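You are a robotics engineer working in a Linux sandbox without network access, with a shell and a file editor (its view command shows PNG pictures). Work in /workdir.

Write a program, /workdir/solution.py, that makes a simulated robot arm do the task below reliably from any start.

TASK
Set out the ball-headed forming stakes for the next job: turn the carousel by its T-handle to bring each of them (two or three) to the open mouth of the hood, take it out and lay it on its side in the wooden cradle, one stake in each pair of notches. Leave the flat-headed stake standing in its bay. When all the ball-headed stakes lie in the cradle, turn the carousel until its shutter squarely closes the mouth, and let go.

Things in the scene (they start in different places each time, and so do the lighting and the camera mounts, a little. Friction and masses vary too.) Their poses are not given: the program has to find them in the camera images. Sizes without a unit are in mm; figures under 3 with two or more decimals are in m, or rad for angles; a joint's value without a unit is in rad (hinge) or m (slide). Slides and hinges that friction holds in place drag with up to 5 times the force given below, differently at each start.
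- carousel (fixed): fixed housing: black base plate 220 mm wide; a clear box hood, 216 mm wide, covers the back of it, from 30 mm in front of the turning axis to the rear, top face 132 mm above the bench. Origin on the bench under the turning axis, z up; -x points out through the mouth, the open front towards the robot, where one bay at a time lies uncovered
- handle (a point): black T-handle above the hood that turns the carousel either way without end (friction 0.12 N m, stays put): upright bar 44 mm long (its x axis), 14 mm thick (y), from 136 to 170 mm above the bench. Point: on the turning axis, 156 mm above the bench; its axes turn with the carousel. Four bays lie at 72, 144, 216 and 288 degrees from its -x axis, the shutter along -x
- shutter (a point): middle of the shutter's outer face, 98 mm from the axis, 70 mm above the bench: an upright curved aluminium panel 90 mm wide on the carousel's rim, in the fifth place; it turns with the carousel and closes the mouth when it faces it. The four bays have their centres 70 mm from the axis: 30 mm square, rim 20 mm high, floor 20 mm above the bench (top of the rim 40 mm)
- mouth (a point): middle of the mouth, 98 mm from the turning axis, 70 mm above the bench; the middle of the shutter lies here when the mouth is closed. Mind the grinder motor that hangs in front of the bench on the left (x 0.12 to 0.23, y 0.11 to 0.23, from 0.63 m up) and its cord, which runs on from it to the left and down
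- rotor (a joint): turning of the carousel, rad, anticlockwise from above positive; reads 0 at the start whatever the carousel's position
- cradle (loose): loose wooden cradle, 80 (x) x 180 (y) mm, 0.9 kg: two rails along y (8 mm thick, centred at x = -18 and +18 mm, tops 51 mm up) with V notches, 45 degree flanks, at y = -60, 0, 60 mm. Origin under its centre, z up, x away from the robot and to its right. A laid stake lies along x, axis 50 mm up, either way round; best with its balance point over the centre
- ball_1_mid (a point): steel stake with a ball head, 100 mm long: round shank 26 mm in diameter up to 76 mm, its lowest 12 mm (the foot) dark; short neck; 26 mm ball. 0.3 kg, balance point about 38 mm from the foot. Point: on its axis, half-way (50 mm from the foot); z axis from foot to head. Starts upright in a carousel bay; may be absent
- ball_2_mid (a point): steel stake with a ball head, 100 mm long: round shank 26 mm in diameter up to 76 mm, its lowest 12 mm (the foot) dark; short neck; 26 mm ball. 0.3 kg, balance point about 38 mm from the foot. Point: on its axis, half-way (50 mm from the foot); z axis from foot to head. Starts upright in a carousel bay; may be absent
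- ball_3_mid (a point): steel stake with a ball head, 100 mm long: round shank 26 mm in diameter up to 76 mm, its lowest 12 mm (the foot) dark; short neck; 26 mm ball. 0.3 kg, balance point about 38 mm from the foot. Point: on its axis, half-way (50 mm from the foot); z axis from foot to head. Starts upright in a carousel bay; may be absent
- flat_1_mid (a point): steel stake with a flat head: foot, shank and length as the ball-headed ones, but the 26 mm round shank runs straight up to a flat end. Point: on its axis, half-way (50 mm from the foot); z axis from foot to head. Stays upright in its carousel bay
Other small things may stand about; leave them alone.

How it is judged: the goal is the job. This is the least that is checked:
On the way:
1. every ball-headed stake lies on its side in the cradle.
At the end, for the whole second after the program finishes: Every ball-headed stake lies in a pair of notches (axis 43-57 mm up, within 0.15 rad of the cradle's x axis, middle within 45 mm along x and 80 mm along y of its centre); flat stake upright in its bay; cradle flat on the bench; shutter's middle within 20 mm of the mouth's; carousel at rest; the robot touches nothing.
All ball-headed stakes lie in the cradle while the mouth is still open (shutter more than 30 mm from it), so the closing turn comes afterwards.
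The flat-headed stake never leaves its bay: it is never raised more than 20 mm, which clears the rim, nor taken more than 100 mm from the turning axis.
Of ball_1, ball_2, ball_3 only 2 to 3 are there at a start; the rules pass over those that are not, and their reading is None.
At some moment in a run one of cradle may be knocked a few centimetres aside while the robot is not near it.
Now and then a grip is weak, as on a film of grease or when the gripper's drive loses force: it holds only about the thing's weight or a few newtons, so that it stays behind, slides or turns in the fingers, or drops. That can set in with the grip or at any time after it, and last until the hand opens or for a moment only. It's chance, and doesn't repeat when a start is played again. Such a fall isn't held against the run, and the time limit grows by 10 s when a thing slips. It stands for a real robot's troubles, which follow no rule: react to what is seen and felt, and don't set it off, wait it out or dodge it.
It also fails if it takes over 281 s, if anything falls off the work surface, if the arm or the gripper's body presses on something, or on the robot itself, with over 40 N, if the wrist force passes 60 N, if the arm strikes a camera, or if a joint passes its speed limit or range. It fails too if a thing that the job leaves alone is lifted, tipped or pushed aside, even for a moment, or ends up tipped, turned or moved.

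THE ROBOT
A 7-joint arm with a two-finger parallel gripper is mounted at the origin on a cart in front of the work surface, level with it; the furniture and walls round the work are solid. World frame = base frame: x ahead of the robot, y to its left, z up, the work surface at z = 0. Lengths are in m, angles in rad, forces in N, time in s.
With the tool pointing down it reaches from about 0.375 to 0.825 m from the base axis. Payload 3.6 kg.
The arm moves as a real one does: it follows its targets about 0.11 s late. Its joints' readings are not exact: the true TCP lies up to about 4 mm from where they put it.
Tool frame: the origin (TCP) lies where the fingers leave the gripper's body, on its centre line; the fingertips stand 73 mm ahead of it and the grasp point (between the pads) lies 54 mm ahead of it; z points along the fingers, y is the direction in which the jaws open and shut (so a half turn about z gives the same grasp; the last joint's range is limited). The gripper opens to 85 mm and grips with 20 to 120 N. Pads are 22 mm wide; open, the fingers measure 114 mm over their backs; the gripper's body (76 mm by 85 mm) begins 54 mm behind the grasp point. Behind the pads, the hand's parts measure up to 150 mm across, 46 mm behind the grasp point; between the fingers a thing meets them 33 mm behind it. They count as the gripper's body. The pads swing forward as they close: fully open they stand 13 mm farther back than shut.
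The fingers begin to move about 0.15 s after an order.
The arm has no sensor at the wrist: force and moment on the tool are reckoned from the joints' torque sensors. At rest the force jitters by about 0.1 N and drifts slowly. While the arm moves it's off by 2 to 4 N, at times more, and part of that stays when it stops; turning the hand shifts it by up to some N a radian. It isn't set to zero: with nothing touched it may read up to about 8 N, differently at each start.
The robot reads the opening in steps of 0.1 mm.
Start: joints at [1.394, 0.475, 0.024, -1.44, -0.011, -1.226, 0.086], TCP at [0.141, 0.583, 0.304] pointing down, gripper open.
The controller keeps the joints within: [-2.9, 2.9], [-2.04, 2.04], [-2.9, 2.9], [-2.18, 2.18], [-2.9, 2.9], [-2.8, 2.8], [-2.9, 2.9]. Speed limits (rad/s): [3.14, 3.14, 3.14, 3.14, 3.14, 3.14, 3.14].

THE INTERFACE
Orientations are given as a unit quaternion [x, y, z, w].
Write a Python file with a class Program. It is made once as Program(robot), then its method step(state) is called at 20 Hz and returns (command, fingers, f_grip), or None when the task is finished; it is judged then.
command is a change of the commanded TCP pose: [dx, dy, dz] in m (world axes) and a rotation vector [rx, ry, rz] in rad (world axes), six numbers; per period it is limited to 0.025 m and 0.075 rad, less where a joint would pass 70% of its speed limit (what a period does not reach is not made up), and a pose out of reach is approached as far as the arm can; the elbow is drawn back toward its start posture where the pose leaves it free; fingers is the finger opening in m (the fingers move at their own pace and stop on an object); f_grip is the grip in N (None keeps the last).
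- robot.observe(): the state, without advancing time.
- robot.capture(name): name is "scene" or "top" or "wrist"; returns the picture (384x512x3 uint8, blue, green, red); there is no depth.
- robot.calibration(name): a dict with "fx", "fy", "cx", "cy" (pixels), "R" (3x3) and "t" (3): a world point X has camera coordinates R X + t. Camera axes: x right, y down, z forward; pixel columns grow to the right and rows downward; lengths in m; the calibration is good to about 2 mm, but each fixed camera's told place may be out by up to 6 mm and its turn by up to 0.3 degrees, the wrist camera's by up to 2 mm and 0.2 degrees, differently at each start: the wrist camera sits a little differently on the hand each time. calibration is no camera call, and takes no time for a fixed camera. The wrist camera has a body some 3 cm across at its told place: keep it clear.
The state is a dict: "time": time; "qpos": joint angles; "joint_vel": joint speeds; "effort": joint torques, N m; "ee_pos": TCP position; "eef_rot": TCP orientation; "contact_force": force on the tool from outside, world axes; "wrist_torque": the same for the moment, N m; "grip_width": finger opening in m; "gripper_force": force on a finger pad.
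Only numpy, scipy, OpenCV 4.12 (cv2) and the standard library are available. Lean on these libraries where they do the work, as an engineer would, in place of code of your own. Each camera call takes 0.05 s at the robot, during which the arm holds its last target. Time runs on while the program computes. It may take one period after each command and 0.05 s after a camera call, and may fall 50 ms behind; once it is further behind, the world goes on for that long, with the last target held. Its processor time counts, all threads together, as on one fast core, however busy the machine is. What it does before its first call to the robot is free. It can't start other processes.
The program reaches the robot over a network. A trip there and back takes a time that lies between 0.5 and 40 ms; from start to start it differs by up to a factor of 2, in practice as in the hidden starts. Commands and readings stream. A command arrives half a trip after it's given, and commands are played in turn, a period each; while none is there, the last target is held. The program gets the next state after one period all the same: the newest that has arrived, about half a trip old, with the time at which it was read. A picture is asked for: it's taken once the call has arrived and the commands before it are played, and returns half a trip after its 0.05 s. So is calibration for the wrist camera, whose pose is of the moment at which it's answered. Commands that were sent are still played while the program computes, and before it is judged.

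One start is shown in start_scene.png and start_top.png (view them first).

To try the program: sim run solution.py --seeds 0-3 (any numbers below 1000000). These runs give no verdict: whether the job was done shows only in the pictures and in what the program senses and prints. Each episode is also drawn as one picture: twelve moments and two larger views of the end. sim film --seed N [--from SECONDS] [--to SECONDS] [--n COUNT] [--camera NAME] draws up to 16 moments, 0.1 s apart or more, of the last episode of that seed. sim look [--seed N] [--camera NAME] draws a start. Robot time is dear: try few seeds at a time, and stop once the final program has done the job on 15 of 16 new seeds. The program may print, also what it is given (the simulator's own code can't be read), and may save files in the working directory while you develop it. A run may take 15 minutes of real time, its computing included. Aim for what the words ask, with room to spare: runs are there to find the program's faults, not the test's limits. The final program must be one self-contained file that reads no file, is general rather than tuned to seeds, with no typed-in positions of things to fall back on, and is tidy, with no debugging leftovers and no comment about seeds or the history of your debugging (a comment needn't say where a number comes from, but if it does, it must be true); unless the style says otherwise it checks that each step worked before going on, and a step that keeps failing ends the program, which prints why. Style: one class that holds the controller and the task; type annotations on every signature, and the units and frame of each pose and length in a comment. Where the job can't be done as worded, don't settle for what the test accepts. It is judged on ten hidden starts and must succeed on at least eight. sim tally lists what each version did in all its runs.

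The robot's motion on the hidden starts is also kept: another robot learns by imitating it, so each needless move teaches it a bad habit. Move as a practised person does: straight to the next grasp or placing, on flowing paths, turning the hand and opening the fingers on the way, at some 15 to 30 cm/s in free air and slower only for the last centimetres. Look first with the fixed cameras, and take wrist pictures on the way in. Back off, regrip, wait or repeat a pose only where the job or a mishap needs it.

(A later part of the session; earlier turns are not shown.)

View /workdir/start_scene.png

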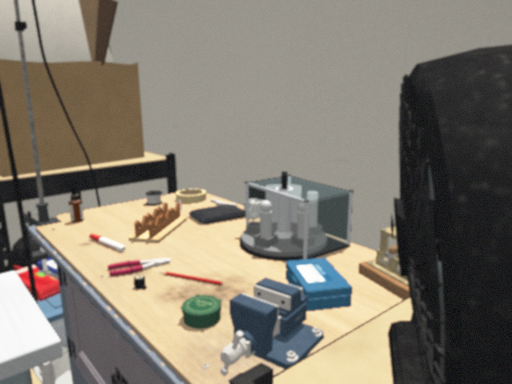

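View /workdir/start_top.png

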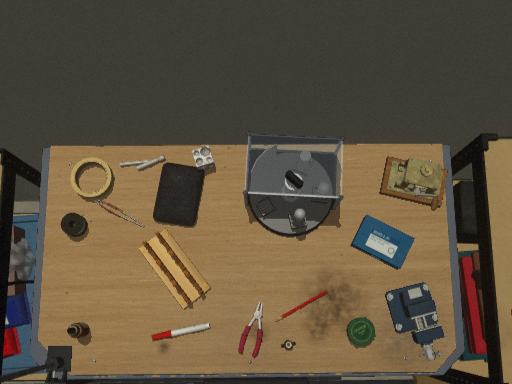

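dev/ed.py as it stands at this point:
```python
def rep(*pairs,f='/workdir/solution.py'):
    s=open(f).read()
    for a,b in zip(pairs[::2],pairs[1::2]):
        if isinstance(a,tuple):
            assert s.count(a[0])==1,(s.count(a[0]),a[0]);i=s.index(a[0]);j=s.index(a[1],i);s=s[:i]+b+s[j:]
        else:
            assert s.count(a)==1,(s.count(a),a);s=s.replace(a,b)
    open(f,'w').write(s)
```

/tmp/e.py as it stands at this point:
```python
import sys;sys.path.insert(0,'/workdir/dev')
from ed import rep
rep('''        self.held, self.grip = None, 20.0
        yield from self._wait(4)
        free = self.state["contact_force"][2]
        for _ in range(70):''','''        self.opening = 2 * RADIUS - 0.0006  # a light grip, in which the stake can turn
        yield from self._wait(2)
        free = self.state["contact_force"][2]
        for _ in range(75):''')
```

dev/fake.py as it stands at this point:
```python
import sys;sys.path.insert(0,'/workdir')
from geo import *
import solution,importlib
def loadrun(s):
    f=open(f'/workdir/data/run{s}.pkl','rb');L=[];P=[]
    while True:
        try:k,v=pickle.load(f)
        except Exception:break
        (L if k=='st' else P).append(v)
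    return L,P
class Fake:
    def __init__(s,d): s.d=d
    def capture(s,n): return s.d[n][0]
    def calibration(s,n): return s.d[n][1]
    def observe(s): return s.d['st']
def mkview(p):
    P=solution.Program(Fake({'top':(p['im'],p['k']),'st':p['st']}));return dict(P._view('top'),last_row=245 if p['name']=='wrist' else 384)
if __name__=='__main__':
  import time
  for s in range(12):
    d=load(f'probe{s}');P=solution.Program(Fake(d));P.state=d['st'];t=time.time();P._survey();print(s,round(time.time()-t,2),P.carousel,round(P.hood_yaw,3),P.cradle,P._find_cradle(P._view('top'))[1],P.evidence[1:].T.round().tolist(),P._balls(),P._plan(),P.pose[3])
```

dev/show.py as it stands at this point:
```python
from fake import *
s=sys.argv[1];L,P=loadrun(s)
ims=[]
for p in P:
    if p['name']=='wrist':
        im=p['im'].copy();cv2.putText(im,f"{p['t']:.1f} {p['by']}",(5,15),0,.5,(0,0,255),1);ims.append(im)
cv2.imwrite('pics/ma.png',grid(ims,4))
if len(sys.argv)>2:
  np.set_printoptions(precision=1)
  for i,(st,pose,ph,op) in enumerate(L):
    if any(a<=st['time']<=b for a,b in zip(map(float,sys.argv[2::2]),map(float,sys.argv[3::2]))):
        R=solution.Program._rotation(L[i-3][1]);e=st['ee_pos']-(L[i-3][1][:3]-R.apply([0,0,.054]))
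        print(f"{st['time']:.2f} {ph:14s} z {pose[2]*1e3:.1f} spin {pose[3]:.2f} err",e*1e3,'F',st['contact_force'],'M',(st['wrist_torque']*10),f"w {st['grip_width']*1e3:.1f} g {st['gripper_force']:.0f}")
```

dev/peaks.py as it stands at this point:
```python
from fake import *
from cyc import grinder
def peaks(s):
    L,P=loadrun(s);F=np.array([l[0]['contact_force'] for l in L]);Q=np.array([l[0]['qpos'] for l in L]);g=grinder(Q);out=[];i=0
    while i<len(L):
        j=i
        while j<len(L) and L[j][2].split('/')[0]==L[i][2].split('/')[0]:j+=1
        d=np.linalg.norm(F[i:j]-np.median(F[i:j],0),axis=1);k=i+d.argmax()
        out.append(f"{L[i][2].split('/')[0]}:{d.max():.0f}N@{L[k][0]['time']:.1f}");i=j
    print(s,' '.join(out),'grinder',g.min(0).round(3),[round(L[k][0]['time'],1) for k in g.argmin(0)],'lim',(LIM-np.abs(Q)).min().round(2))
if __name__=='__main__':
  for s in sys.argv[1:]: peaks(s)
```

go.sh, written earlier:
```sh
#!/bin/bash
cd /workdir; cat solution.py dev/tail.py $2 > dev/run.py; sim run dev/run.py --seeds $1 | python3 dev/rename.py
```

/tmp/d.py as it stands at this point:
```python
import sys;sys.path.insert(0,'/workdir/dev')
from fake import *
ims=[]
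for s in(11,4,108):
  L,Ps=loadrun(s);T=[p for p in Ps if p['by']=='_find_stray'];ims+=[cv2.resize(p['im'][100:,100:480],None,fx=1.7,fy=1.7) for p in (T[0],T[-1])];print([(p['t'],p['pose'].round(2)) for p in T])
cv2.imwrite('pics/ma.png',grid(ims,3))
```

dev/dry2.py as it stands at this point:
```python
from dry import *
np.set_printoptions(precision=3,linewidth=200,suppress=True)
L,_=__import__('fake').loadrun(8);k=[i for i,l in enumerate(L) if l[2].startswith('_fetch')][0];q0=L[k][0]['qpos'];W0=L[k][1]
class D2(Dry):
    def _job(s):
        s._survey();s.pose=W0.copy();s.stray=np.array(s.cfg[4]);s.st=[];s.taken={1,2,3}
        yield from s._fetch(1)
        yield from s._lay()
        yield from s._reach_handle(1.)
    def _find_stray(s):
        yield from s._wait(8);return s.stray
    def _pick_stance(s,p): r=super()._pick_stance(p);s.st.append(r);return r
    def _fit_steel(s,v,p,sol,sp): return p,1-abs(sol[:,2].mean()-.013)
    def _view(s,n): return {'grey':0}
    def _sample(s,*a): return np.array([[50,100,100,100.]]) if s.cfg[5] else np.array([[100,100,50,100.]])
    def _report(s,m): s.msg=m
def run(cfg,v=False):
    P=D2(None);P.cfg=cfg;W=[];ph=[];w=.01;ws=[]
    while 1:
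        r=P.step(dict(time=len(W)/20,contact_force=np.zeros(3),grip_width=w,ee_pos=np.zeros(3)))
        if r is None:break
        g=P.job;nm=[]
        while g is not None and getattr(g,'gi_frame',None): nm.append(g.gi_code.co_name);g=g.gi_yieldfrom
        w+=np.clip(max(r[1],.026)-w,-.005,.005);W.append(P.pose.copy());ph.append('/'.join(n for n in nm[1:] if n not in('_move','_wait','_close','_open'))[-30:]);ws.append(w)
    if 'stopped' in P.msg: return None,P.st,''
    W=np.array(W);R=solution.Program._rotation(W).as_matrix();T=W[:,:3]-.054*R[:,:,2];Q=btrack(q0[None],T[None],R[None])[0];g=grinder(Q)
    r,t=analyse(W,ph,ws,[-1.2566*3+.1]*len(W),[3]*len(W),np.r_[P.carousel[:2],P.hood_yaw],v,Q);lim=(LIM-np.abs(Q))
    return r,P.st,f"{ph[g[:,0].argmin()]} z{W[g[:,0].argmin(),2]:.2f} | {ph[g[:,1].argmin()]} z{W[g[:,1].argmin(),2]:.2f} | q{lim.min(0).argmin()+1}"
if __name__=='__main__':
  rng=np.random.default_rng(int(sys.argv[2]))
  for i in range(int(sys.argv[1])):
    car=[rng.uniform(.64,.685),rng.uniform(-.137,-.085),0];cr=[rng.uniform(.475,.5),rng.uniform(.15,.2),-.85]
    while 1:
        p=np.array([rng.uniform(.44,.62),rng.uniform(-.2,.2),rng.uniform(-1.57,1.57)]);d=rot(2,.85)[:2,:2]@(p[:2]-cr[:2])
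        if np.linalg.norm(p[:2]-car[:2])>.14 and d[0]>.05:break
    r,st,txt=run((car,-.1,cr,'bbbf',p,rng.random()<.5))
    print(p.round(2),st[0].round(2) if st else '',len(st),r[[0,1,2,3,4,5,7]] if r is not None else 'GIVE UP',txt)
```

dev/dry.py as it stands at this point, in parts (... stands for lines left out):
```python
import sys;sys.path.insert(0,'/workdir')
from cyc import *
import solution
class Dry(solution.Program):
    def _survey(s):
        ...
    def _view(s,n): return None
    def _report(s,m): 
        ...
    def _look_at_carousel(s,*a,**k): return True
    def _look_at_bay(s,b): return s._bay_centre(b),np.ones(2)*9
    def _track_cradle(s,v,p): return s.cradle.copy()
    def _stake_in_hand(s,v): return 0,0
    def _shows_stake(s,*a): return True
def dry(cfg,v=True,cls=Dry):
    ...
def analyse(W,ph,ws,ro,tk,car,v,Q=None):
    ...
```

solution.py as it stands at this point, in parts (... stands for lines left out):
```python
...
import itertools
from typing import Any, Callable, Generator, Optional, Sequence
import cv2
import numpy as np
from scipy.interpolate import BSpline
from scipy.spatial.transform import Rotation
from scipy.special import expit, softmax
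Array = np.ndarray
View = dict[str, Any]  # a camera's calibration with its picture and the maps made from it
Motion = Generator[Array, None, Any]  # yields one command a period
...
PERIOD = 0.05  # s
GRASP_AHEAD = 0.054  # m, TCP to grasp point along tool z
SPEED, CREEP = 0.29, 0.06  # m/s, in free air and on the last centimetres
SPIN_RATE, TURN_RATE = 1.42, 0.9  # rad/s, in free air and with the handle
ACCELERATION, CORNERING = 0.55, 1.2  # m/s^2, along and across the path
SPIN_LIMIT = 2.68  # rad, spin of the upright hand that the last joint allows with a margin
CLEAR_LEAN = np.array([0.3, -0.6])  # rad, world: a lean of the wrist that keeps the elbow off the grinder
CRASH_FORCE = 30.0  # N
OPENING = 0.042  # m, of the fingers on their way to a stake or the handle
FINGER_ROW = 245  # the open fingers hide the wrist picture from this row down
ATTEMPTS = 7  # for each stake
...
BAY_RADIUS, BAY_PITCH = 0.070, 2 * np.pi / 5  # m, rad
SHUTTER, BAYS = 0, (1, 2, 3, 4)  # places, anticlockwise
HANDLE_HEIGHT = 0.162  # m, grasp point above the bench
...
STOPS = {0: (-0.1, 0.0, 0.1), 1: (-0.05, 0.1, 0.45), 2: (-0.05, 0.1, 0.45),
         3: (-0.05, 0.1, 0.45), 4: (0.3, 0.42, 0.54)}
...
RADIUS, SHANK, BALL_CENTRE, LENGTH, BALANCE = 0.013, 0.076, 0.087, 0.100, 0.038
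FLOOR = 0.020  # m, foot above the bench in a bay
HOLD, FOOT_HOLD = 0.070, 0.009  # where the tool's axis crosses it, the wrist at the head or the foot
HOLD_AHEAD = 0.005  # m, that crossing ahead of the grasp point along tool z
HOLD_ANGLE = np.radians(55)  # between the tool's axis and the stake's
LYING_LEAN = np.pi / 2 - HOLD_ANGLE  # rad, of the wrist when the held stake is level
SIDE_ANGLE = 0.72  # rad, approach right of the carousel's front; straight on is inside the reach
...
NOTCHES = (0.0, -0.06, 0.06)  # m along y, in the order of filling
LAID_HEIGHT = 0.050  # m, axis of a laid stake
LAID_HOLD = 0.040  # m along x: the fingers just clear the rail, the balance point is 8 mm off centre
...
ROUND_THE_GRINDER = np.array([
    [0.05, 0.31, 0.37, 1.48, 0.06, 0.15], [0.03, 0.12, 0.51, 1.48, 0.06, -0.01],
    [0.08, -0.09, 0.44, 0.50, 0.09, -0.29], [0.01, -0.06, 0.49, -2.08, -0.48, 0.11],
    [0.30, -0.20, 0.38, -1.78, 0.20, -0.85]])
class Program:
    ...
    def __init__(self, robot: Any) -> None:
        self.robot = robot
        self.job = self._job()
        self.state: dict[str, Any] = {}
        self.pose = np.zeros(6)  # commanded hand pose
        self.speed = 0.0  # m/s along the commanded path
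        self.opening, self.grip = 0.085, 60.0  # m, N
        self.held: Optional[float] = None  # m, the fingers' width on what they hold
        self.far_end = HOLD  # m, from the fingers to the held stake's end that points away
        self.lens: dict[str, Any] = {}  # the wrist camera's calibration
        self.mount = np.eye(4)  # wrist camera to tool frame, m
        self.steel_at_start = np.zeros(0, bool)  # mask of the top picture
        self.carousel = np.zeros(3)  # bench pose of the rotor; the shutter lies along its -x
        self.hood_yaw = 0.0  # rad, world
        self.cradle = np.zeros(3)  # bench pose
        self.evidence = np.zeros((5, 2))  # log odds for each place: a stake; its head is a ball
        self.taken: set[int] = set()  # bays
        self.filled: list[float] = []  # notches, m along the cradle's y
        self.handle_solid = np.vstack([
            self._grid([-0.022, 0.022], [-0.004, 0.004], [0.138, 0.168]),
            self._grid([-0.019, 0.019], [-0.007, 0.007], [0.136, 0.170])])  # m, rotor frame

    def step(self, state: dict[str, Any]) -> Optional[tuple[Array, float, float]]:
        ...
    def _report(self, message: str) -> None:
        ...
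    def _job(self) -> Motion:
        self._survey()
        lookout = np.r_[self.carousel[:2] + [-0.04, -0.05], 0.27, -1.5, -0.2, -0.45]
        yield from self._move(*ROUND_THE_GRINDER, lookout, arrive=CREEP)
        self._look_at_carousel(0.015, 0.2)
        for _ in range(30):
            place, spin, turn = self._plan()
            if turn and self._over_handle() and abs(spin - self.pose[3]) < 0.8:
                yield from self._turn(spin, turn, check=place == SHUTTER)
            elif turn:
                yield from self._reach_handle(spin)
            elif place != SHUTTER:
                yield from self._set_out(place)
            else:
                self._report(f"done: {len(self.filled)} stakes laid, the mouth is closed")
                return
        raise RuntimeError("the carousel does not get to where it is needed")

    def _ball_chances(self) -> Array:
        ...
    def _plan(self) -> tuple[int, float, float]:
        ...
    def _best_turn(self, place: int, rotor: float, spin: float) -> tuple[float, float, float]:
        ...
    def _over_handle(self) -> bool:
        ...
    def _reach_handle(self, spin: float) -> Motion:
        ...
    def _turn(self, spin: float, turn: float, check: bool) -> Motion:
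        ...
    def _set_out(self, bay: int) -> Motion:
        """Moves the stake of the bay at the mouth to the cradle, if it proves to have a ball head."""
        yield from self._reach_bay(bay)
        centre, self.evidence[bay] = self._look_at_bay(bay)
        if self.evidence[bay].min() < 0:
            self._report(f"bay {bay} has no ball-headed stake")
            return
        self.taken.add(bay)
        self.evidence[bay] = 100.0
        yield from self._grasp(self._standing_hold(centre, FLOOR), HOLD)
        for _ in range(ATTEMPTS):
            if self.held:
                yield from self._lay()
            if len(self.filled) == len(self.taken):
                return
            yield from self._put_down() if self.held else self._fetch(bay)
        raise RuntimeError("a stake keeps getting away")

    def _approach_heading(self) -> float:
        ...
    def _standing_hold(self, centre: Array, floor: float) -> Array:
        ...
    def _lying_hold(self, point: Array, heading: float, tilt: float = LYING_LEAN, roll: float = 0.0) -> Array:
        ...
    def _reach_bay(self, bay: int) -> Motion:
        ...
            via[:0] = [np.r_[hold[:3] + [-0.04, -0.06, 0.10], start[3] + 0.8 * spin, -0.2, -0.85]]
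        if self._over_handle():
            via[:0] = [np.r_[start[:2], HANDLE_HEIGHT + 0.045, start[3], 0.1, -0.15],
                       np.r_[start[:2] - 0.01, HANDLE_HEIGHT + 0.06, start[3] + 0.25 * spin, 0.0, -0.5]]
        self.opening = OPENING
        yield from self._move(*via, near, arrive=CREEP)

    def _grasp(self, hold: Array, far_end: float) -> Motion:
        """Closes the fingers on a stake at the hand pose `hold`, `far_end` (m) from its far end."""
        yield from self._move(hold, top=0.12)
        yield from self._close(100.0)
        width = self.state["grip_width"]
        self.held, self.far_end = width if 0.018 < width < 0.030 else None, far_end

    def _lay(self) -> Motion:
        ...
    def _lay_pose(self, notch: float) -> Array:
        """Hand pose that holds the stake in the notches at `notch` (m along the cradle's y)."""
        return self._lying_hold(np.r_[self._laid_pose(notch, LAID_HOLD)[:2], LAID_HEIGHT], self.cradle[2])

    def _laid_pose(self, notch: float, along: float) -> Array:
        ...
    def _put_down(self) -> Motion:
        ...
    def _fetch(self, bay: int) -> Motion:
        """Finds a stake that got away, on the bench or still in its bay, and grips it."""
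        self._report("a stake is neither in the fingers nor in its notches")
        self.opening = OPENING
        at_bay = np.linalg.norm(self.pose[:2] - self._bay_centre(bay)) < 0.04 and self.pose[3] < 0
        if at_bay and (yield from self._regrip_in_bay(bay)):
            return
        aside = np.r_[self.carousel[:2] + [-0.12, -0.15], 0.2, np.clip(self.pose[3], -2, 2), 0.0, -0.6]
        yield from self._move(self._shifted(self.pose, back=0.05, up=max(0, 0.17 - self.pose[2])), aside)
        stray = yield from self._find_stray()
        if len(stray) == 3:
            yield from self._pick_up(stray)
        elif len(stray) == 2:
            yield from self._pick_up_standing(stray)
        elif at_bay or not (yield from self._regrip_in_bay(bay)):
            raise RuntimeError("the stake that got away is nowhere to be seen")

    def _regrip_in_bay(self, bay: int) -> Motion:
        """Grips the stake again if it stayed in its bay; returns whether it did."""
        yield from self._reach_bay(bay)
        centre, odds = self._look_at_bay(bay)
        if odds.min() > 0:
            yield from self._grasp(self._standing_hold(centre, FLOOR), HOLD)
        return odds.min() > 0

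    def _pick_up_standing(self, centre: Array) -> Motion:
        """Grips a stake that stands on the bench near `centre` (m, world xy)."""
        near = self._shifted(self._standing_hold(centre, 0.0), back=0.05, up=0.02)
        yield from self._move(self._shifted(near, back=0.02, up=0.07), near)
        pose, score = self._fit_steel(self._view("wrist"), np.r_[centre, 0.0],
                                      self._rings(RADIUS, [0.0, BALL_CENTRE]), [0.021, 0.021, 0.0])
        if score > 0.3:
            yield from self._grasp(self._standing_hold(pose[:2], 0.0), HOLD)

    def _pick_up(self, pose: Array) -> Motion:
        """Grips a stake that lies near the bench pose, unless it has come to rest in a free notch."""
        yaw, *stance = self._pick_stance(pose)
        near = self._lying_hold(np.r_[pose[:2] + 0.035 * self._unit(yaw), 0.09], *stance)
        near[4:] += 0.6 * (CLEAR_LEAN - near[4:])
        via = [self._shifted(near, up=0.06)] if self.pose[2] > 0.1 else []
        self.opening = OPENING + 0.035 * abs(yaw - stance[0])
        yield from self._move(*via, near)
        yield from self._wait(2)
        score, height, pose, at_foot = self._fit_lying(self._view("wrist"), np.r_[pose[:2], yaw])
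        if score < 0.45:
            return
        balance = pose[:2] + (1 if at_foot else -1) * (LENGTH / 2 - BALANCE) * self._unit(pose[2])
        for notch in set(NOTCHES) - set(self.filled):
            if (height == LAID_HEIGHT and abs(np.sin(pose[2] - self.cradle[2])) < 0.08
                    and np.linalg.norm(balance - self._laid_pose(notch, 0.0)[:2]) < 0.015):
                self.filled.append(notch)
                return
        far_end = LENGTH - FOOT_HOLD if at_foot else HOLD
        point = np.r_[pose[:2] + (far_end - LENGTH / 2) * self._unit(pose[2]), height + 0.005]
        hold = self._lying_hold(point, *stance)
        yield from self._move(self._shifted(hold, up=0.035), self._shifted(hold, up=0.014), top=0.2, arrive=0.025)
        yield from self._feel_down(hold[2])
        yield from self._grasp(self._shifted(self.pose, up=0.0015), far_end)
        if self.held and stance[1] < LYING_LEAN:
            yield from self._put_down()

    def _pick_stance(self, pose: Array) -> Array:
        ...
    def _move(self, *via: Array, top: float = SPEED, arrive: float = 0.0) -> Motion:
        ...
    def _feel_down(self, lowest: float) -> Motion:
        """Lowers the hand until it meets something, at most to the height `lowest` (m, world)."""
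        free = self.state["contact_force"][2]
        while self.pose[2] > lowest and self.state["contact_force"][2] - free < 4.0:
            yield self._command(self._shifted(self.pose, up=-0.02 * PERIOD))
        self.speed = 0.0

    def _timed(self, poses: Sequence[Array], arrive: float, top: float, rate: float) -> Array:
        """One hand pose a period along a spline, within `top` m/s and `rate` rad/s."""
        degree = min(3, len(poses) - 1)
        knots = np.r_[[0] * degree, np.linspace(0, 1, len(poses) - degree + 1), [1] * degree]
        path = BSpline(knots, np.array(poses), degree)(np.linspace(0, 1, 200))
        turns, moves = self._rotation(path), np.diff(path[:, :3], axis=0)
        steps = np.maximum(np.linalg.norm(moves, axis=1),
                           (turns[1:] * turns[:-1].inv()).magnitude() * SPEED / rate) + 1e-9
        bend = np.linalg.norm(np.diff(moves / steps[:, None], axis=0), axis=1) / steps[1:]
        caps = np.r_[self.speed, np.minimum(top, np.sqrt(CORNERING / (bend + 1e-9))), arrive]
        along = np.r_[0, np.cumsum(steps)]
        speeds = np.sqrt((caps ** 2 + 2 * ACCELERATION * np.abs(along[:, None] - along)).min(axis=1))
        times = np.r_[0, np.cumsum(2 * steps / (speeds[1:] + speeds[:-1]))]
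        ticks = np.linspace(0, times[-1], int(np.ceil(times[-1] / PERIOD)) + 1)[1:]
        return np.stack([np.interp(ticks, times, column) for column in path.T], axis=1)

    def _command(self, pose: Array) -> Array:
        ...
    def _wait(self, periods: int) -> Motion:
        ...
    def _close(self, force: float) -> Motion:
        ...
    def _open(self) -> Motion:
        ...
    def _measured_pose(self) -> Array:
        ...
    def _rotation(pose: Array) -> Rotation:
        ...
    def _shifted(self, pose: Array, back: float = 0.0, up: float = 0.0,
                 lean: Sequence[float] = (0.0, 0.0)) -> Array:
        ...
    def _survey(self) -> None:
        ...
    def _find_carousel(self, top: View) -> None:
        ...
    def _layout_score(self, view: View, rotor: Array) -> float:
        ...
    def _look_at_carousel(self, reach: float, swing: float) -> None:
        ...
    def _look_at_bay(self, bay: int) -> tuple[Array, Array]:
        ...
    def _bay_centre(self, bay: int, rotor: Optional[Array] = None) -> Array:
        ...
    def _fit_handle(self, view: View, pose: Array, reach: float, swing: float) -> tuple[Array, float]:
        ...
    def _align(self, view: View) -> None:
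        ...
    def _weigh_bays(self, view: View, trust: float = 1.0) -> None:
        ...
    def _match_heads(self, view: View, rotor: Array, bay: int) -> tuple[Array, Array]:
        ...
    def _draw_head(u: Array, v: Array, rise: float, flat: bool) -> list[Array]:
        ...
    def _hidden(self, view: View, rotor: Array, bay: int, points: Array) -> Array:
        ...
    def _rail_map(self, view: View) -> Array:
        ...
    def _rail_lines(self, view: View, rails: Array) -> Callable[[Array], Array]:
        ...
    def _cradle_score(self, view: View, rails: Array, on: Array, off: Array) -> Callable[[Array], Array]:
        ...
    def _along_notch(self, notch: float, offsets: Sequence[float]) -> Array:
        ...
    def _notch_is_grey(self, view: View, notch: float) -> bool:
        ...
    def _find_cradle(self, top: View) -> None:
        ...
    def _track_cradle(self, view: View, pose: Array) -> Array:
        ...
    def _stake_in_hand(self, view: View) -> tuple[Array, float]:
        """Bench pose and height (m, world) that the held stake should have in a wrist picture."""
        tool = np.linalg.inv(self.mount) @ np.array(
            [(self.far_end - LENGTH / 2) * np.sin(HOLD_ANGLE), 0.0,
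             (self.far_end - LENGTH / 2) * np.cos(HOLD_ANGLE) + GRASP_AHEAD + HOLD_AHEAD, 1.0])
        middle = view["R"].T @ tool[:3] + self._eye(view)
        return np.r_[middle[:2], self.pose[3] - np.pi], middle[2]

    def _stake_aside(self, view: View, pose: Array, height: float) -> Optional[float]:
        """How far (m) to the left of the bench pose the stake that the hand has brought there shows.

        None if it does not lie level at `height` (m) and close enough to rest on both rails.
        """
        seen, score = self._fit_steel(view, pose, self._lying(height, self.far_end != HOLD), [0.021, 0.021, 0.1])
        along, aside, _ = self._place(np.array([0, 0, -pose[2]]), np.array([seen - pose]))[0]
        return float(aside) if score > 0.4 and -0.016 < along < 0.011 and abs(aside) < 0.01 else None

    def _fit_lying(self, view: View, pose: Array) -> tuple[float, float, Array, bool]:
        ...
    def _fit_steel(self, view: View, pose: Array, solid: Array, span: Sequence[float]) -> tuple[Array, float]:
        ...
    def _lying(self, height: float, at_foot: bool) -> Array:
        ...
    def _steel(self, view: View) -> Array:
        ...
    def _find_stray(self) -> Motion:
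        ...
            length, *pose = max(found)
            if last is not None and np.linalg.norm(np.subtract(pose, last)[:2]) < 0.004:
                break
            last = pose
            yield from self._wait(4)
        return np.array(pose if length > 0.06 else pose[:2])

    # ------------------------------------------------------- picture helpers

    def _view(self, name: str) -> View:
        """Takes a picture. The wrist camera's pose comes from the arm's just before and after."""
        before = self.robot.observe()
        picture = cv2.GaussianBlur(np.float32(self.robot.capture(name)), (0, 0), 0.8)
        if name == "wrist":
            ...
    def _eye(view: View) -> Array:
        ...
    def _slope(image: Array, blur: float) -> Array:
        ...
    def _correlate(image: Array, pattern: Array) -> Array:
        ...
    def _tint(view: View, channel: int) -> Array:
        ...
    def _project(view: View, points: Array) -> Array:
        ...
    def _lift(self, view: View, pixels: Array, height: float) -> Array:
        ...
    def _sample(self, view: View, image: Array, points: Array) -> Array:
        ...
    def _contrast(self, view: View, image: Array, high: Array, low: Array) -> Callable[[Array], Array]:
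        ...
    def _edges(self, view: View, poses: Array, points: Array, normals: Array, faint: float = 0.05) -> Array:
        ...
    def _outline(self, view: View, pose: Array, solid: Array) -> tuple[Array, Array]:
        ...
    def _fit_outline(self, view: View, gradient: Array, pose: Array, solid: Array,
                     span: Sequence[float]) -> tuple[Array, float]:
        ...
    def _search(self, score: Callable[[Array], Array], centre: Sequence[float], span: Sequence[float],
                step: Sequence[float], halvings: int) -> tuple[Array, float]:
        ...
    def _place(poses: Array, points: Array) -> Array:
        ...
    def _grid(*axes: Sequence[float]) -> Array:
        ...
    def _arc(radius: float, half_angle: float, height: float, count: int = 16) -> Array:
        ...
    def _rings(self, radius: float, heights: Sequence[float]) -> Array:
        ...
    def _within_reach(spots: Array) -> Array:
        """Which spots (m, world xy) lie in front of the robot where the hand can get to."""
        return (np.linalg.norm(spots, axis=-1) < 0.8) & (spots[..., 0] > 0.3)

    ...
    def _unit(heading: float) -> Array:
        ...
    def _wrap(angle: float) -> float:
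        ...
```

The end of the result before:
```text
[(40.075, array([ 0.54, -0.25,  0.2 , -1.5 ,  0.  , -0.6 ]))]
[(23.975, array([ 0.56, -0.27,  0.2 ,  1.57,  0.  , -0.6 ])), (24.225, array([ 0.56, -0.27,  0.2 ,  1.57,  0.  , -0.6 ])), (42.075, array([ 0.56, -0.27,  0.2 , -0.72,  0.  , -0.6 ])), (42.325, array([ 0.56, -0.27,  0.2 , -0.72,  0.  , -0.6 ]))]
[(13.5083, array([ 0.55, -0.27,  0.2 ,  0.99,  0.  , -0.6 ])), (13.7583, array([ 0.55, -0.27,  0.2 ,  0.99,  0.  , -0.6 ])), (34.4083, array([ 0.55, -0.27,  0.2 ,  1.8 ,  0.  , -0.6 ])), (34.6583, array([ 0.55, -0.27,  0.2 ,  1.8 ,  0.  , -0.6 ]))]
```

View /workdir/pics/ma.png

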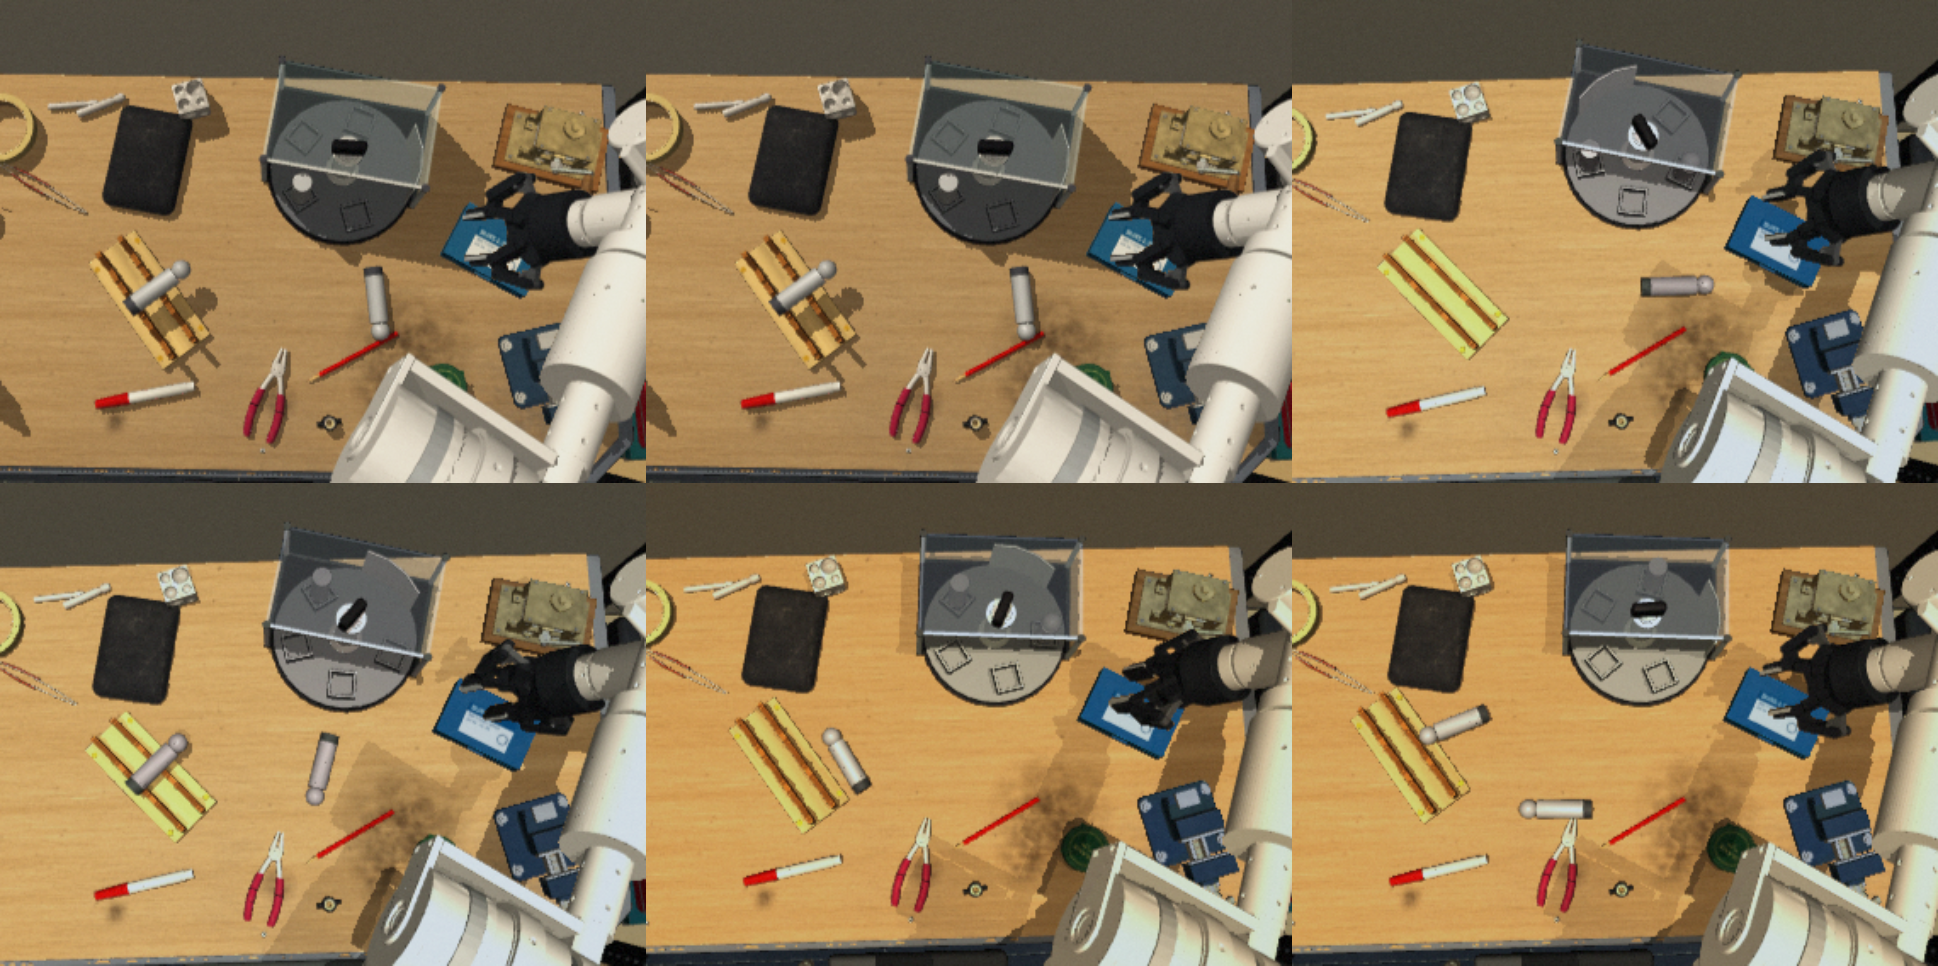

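```bash
cd /workdir && export OMP_NUM_THREADS=1; cat > /tmp/e.py <<'E'
import sys;sys.path.insert(0,'/workdir/dev')
from ed import rep
rep('self._look_at_carousel(0.015, 0.2)','self._look_at_carousel(0.015, 0.0)',
('    def _find_stray(','    # ------------------------------------------------------- picture helpers'),'''    def _find_stray(self, top: View) -> Array:
        """A stake in a top picture where none was at the start and none was laid.

        Returns its bench pose if it lies, its world xy (m) if it stands, and an empty array if none shows.
        """
        steel, found = np.uint8(self._steel(top)), [(0.0,)]
        for notch in self.filled:
            laid = self._place(self._laid_pose(notch, 0.015),
                               self._grid([-0.07, 0.07], [-0.022, 0.022], [LAID_HEIGHT]))
            cv2.fillConvexPoly(steel, cv2.convexHull(np.int32(self._project(top, laid))), 0)
        count, labels = cv2.connectedComponents(cv2.morphologyEx(steel, cv2.MORPH_OPEN, np.ones((4, 4))))
        for label in range(1, count):
            pixels = np.argwhere((labels == label) & ~self.steel_at_start)[:, ::-1]
            if len(pixels) < 50:
                continue
            centre, sides, angle = cv2.minAreaRect(np.float32(self._lift(top, pixels, 0.02)[:, :2]))
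            stake_sized = 0.014 < min(sides) < 0.042 and max(sides) < 0.125
            apart = centre[1] > self.pose[1] + 0.03 and np.linalg.norm(centre - self.carousel[:2]) > 0.1
            if stake_sized and apart and self._within_reach(np.array(centre)):
                found.append((max(sides), *centre, np.radians(angle) + (sides[0] < sides[1]) * np.pi / 2))
        length, *pose = max(found)
        return np.array(pose if length > 0.06 else pose[:2])

''','''        stray = yield from self._find_stray()
''','''        stray = np.zeros(0)
        for _ in range(12):  # until it has stopped rolling
            yield from self._wait(4)
            last, stray = stray, self._find_stray(self._view("top"))
            if len(last) == len(stray) and np.linalg.norm(stray[:2] - last[:2]) < 0.004:
                break
''')
rep('''    def _find_stray(s):
        yield from s._wait(8);return s.stray''','''    def _find_stray(s,v): return s.stray
    def _fit_lying(s,v,p): return 1,.013,p,s.cfg[5]
    def _notch_is_grey(s,*a): return True''',f='/workdir/dev/dry2.py')
rep('    def _shows_stake(s,*a): return True','    def _stake_aside(s,*a): return 0.\n    def _notch_is_grey(s,*a): return True',f='/workdir/dev/dry.py')
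E
python3 /tmp/e.py; cat > /tmp/d.py <<'E'
import sys;sys.path.insert(0,'/workdir/dev')
from fake import *
P=solution.Program(None)
for s in(11,4,108):
  L,Ps=loadrun(s);P.steel_at_start=P._steel(mkview(Ps[0]))
  for p in Ps:
    if p['by']=='_find_stray':
        P.pose,P.carousel,P.cradle,P.filled=p['pose'],p['carousel'],p['cradle'],p['filled'];print(s,p['t'],P._find_stray(mkview(p)))
E
python3 /tmp/d.py; cat > dev/f2.py <<'E'
def fault(s,r,top,names,st):
    w=None
    if top=='_lay':
        if getattr(s,'k',0)<len(s.taken): s.k=len(s.taken);s.once=s.lays
        if s.once==s.lays:
            if s.k==1 and 7<s.n<13: w=.034
            if s.k==2 and 11<s.n<17: w=.034
    return r if w is None else (r[0],w,r[2])
E
dev/go.sh 11 dev/f2.py; python3 dev/show.py 11;python3 dev/peaks.py 11
```

View /workdir/pics/ma.png

```text
11 40.075 [ 0.4637 -0.1458  0.11  ]
4 23.975 [ 0.4815 -0.1625  1.5385]
4 24.225 [ 0.4815 -0.1625  1.5385]
4 42.075 [ 0.4845 -0.075   2.8567]
4 42.325 [ 0.4845 -0.075   2.8567]
108 13.5083 [0.5029 0.5337 2.8261]
108 13.7583 [0.5029 0.5337 2.8261]
108 34.4083 [0.5029 0.5337 2.8261]
108 34.6583 [0.5029 0.5337 2.8261]
seed 11: ran (67.01 s, 1.08 s of it while the program computed)
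  peaks (forces smoothed over 0.04 s; joint_speed as a share of its limit): {'wrist_N': 34.31, 'joint_speed': 0.49}
  printed:
    /workdir/data/run_1799225346186783974.pkl
       cradle(-2,-1,-0.05) [0.0_move] car(13,3,0.00) p[100, 0, 0, 100] [6.7_reach_handle] car(-6,-3,-0.02) p[100, 0, 0, 100] [7.9_turn] [10.9_reach_bay] bay1(23,16|6mm) [12.7_grasp] [13.7_lay]
    14.8 s: a stake is neither in the fingers nor in its notches
       [14.8_fetch] steel(-7,9,-0.01|0.85) steel(-2,14,-0.01|0.72) steel(7,21,0.05|0.49) steel(13,26,0.06|0.45) steel(4,-0,0.01|0.89) [21.2_lay] steel(-3,-1,0.01|0.46) cradle(14,1,0.00) steel(2,-2,0.01|0.85)
       [24.1_reach_handle] car(2,-3,-0.01) p[100, 0, 0, 100] [25.8_turn] [31.6_reach_bay] bay4(29,29|2mm) [33.2_grasp] [34.2_lay]
    35.5 s: a stake is neither in the fingers nor in its notches
       [35.5_fetch] steel(-14,-1,0.03|0.86) steel(-10,6,0.04|0.61) steel(-10,10,0.00|0.37) steel(-11,23,0.04|0.38) steel(7,-0,0.01|0.99) steel(-6,1,0.03|0.77) steel(-0,4,0.03|0.61) steel(9,10,0.04|0.41) steel(-7,14,0.00|0.40) steel(3,-0,-0.03|0.83) [48.4_lay] steel(6,-0,-0.04|0.39)
    49.8 s: the stake has shifted in the fingers
       [49.8_put_down] steel(-3,1,0.03|0.77) steel(-3,4,0.03|0.62) steel(-5,10,-0.01|0.43) steel(-5,14,-0.01|0.40) steel(3,-0,-0.03|0.81) [57.0_lay] steel(-3,-0,0.00|0.42) cradle(-7,15,0.00) steel(2,-2,-0.01|0.90)
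       [59.5_reach_handle] car(0,-0,-0.03) p[100, 0, 0, 100] [61.3_turn] car(-4,1,-0.01) p[100, 0, 0, 100]
    65.7 s: done: 2 stakes laid, the mouth is closed
seed 11 drawn, picture: /workdir/pics/film_32_11.png
1 run
11 _move:4N@4.6 _reach_handle:3N@6.7 _turn:27N@8.9 _reach_bay:3N@11.2 _grasp:3N@12.7 _lay:7N@13.9 _fetch:37N@21.1 _lay:18N@21.3 _reach_handle:4N@25.7 _turn:23N@26.7 _reach_bay:6N@32.7 _grasp:3N@34.2 _lay:6N@34.6 _fetch:9N@48.4 _lay:8N@48.4 _put_down:9N@56.9 _lay:9N@57.0 _reach_handle:3N@61.2 _turn:25N@62.2 :0N@65.7 grinder [0.013 0.006] [5.3, 30.9] lim 0.15
```

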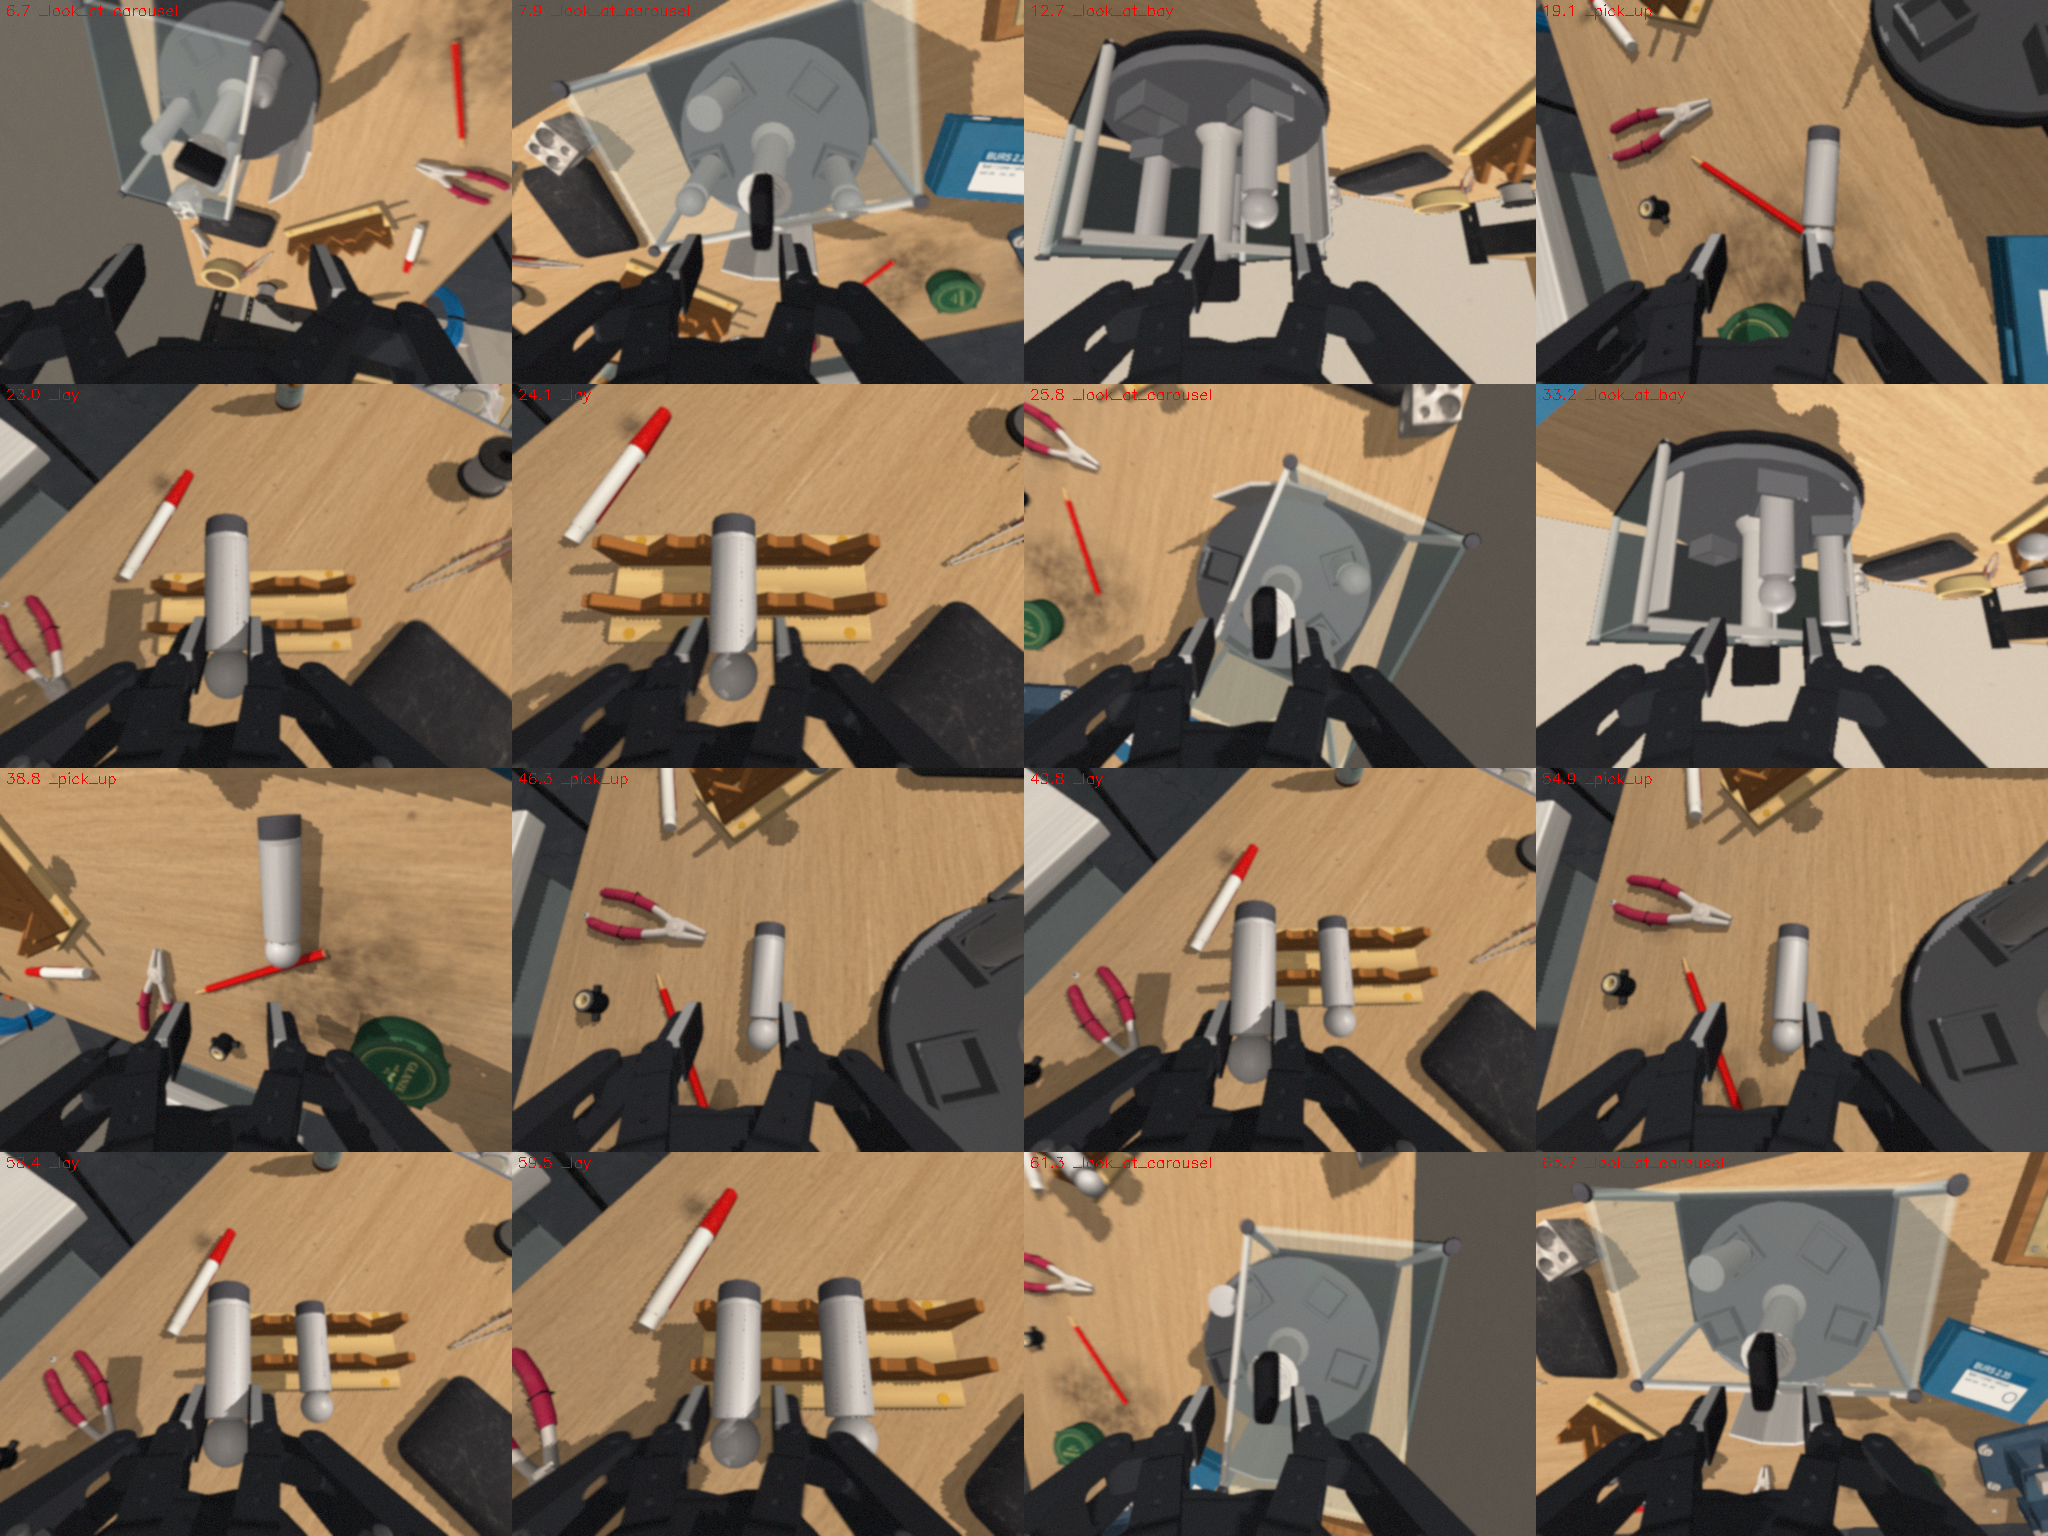

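```bash
cd /workdir && export OMP_NUM_THREADS=1; cat > /tmp/e.py <<'E'
import sys;sys.path.insert(0,'/workdir/dev')
from ed import rep
rep('''        self.lens: dict''','''        self.sag = 0.0  # m by which the held stake, when level, lies lower than in the usual grip
        self.lens: dict''',
('    def _grasp(','    def _lay('),'''    def _grasp(self, hold: Array, far_end: float = HOLD, sag: float = 0.0) -> Motion:
        """Closes the fingers on a stake at the hand pose `hold`; `far_end` and `sag` (m) tell the grip."""
        yield from self._move(hold, top=0.12)
        yield from self._close(100.0)
        width, force = self.state["grip_width"], self.state["gripper_force"]
        self.held = width if 0.018 < width < 0.030 and force > 0.3 * self.grip else None
        self.far_end, self.sag = far_end, sag

''','''        return self._lying_hold(np.r_[self._laid_pose(notch, LAID_HOLD)[:2], LAID_HEIGHT], self.cradle[2])''','''        point = np.r_[self._laid_pose(notch, LAID_HOLD)[:2], LAID_HEIGHT + self.sag]
        return self._lying_hold(point, self.cradle[2])''',
'self.pose[3] - np.pi], middle[2]','self.pose[3] - np.pi], middle[2] - self.sag',
('        point = np.r_[pose[:2] + (far_end','        if self.held and stance[1]'),'''        hold = self._lying_hold(np.r_[pose[:2] + (far_end - LENGTH / 2) * self._unit(pose[2]), height], *stance)
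        yield from self._move(self._shifted(hold, up=0.04), self._shifted(hold, up=0.019), top=0.2, arrive=0.025)
        yield from self._feel_down(hold[2] + 0.004)
        sag = self.pose[2] + 0.0025 - hold[2]  # the fingertips swing down as they close
        yield from self._grasp(self._shifted(hold, up=sag), far_end, sag)
''',
('        while self.pose[2] > lowest and','    def _timed'),'''        self.speed = 0.0
        while self.pose[2] > lowest:
            if self.state["contact_force"][2] - free > 4.0:
                yield self._command(self._shifted(self.pose, up=0.002))  # the arm lags its target
                return
            yield self._command(self._shifted(self.pose, up=-0.02 * PERIOD))

''','& (spots[..., 0] > 0.3)','& (spots[..., 0] > 0.3) & (np.abs(spots[..., 1]) < 0.4)','score > 0.4 and','score > 0.35 and')
s=open('/workdir/solution.py').read().replace('FLOOR), HOLD)','FLOOR))').replace('0.0), HOLD)','0.0))');open('/workdir/solution.py','w').write(s)
for f in('dry','dry2'): rep('grip_width=w,','grip_width=w,gripper_force=100,',f=f'/workdir/dev/{f}.py')
E
python3 /tmp/e.py; cat > /tmp/d.py <<'E'
import sys;sys.path.insert(0,'/workdir/dev')
from dry import *
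from fake import loadrun
np.set_printoptions(precision=3,linewidth=200)
for s in(1,3,4,5,6,7,8,11):
    L,_=loadrun(s);print(s,[round(L[i][0]['gripper_force']) for i in range(1,len(L)) if L[i-1][2].endswith('_close') and not L[i][2].endswith('_close') or L[i-1][2]=='_grasp/_wait' and L[i][2][:4]=='_lay'], 'min g while carrying',min(round(l[0]['gripper_force']) for l in L if l[2]=='_lay/_move'))
class W(Dry):
    def _look_at_bay(s,b): return s._bay_centre(b),np.array([30,-30 if b==s.cfg[4] else 30.])*5
for cfg in[([.64,-.085,1.861],-.25,[.48,.19,-.8],'bfeb',4),([.68,-.135,-.016],0,[.48,.19,-.8],'bfbb',1)]: dry(cfg,True,W);print()
E
python3 /tmp/d.py | grep -v -e _grasp -e _lay
```

```text
1 [98, 98, 98] min g while carrying 74
3 [98, 98] min g while carrying 98
4 [98, 98] min g while carrying 0
5 [98, 98, 98] min g while carrying 98
6 [98, 98, 97] min g while carrying 0
7 [98, 98] min g while carrying 98
8 [98, 98] min g while carrying 0
11 [98, 98] min g while carrying 0
bay 4 has no ball-headed stake
_move     6.3 [ 0.013  0.074  0.501  0.502  0.541  0.468  0.517  0.299 -1.409] -1.5 [-0.53  0.47  0.22 -1.42  0.42 -1.25  1.03]
_reach_handle  0.8 [ 0.042  0.054  0.041  0.09   0.095  0.061  0.014  0.765 -0.98 ] -1.28 [-0.22  0.66  0.19 -1.25 -0.01 -1.36  1.22]
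_turn     2.2 [ 0.015  0.03   1.     1.     1.     1.     1.     0.75  -0.987] -1.71 [-0.06  0.64 -0.   -1.4   0.   -1.1   1.65]
_reach_bay  1.6 [ 0.021  0.031  0.01   0.042  0.033  0.04   0.007  0.093 -1.802] -2.61 [-0.78  0.5   0.17 -2.09  1.49 -0.78  0.71]
_reach_handle  1.5 [ 0.042  0.054  0.023  0.044  0.034  0.064  0.015  0.093 -2.21 ] -1.71 [-0.21  0.66  0.19 -1.25 -0.   -1.36  1.66]
_turn     4.2 [ 0.013  0.039  1.     1.     1.     1.     1.     0.686 -0.988] 0.48 [-0.27  0.6   0.33 -1.48 -0.2  -1.1  -0.38]
_reach_bay  2.8 [ 0.035  0.061  0.01   0.052  0.08   0.04   0.007  0.076 -1.432] -2.61 [-0.66  0.5   0.06 -2.1   1.56 -0.81  0.68]
_reach_handle  2.0 [ 0.027  0.032  0.044  0.058  0.095  0.064  0.014  0.58  -1.24 ] 0.48 [-0.07  0.71 -0.07 -1.19  0.15 -1.38 -0.65]
_turn     3.1 [ 0.013  0.019  1.     1.     1.     1.     1.     0.731 -1.012] 1.73 [-0.17  0.61  0.17 -1.45 -0.11 -1.09 -1.71]
_reach_bay  3.5 [ 0.015  0.046  0.01   0.052  0.064  0.04   0.007  0.094 -1.147] -2.61 [-0.56  0.52 -0.06 -2.09  1.58 -0.87  0.68]
_reach_handle  3.2 [ 0.018  0.014  0.044  0.06   0.055  0.067  0.016  0.452 -1.327] -1.41 [ 0.03  0.76 -0.28 -1.14  0.29 -1.41  1.15]
_turn     3.5 [ 0.015  0.003  1.     1.     1.     1.     1.     0.753 -1.031] -0.25 [-0.2   0.66  0.16 -1.24  0.02 -1.38  0.18]

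bay 1 has no ball-headed stake
_move     6.4 [ 0.014  0.074  0.535  0.535  0.491  0.544  0.559  0.299 -1.413] -1.5 [-0.57  0.58  0.24 -1.24  0.37 -1.33  1.04]
_reach_handle  1.4 [ 0.105  0.075  0.041  0.087  0.092  0.063  0.014  0.945 -1.013] -0.02 [-0.37  0.75  0.4  -1.1  -0.16 -1.46 -0.01]
_turn     3.0 [ 0.059  0.041  1.     1.     1.     1.     1.     0.876 -1.046] -1.16 [-0.12  0.73 -0.01 -1.23  0.01 -1.18  1.02]
_reach_bay  1.8 [ 0.066  0.042  0.01   0.064  0.061  0.04   0.007  0.308 -1.279] -2.52 [-0.79  0.59  0.17 -1.87  1.28 -0.86  0.88]
_reach_handle  1.7 [ 0.088  0.066  0.034  0.066  0.061  0.049  0.017  0.307 -1.617] -1.16 [-0.3   0.76  0.26 -1.07 -0.07 -1.46  1.07]
_turn     3.1 [ 0.059  0.036  1.     1.     1.     1.     1.     0.651 -1.056] -2.41 [-0.09  0.74 -0.07 -1.22  0.05 -1.18  2.25]
_reach_bay  1.6 [ 0.072  0.038  0.01   0.064  0.08   0.04   0.007  0.284 -1.749] -2.52 [-0.9   0.58  0.32 -1.9   1.22 -0.79  0.91]
_reach_handle  1.9 [ 0.045  0.051  0.044  0.056  0.094  0.064  0.015  0.564 -1.147] 0.73 [-0.18  0.79  0.03 -1.01  0.08 -1.47 -0.91]
_turn     3.1 [ 0.066  0.029  1.     1.     1.     1.     1.     0.949 -1.073] -0.53 [-0.06  0.76 -0.14 -1.2   0.1  -1.19  0.33]
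_reach_bay  2.1 [ 0.074  0.033  0.01   0.065  0.08   0.04   0.007  0.326 -1.139] -2.52 [-0.71  0.6   0.06 -1.85  1.31 -0.91  0.86]
_reach_handle  1.9 [ 0.048  0.057  0.046  0.071  0.098  0.065  0.017  0.225 -0.645] 2.61 [-0.33  0.76  0.31 -1.08 -0.1  -1.46 -2.68]
_turn     2.8 [ 0.059  0.041  1.     1.     1.     1.     1.     0.226 -1.052] 1.68 [-0.12  0.73 -0.01 -1.23  0.01 -1.18 -1.81]
_reach_bay  3.5 [ 0.066  0.042  0.01   0.048  0.038  0.04   0.007  0.386 -1.114] -2.52 [-0.68  0.64 -0.01 -1.79  1.31 -0.97  0.88]
_reach_handle  2.0 [ 0.058  0.041  0.044  0.062  0.097  0.064  0.016  0.719 -0.612] 1.68 [-0.25  0.77  0.17 -1.05 -0.01 -1.46 -1.8 ]
_turn     4.1 [ 0.059  0.029  1.     1.     1.     1.     1.     0.924 -1.062] 0.0 [-0.17  0.8  -0.01 -1.    0.11 -1.49 -0.19]
```

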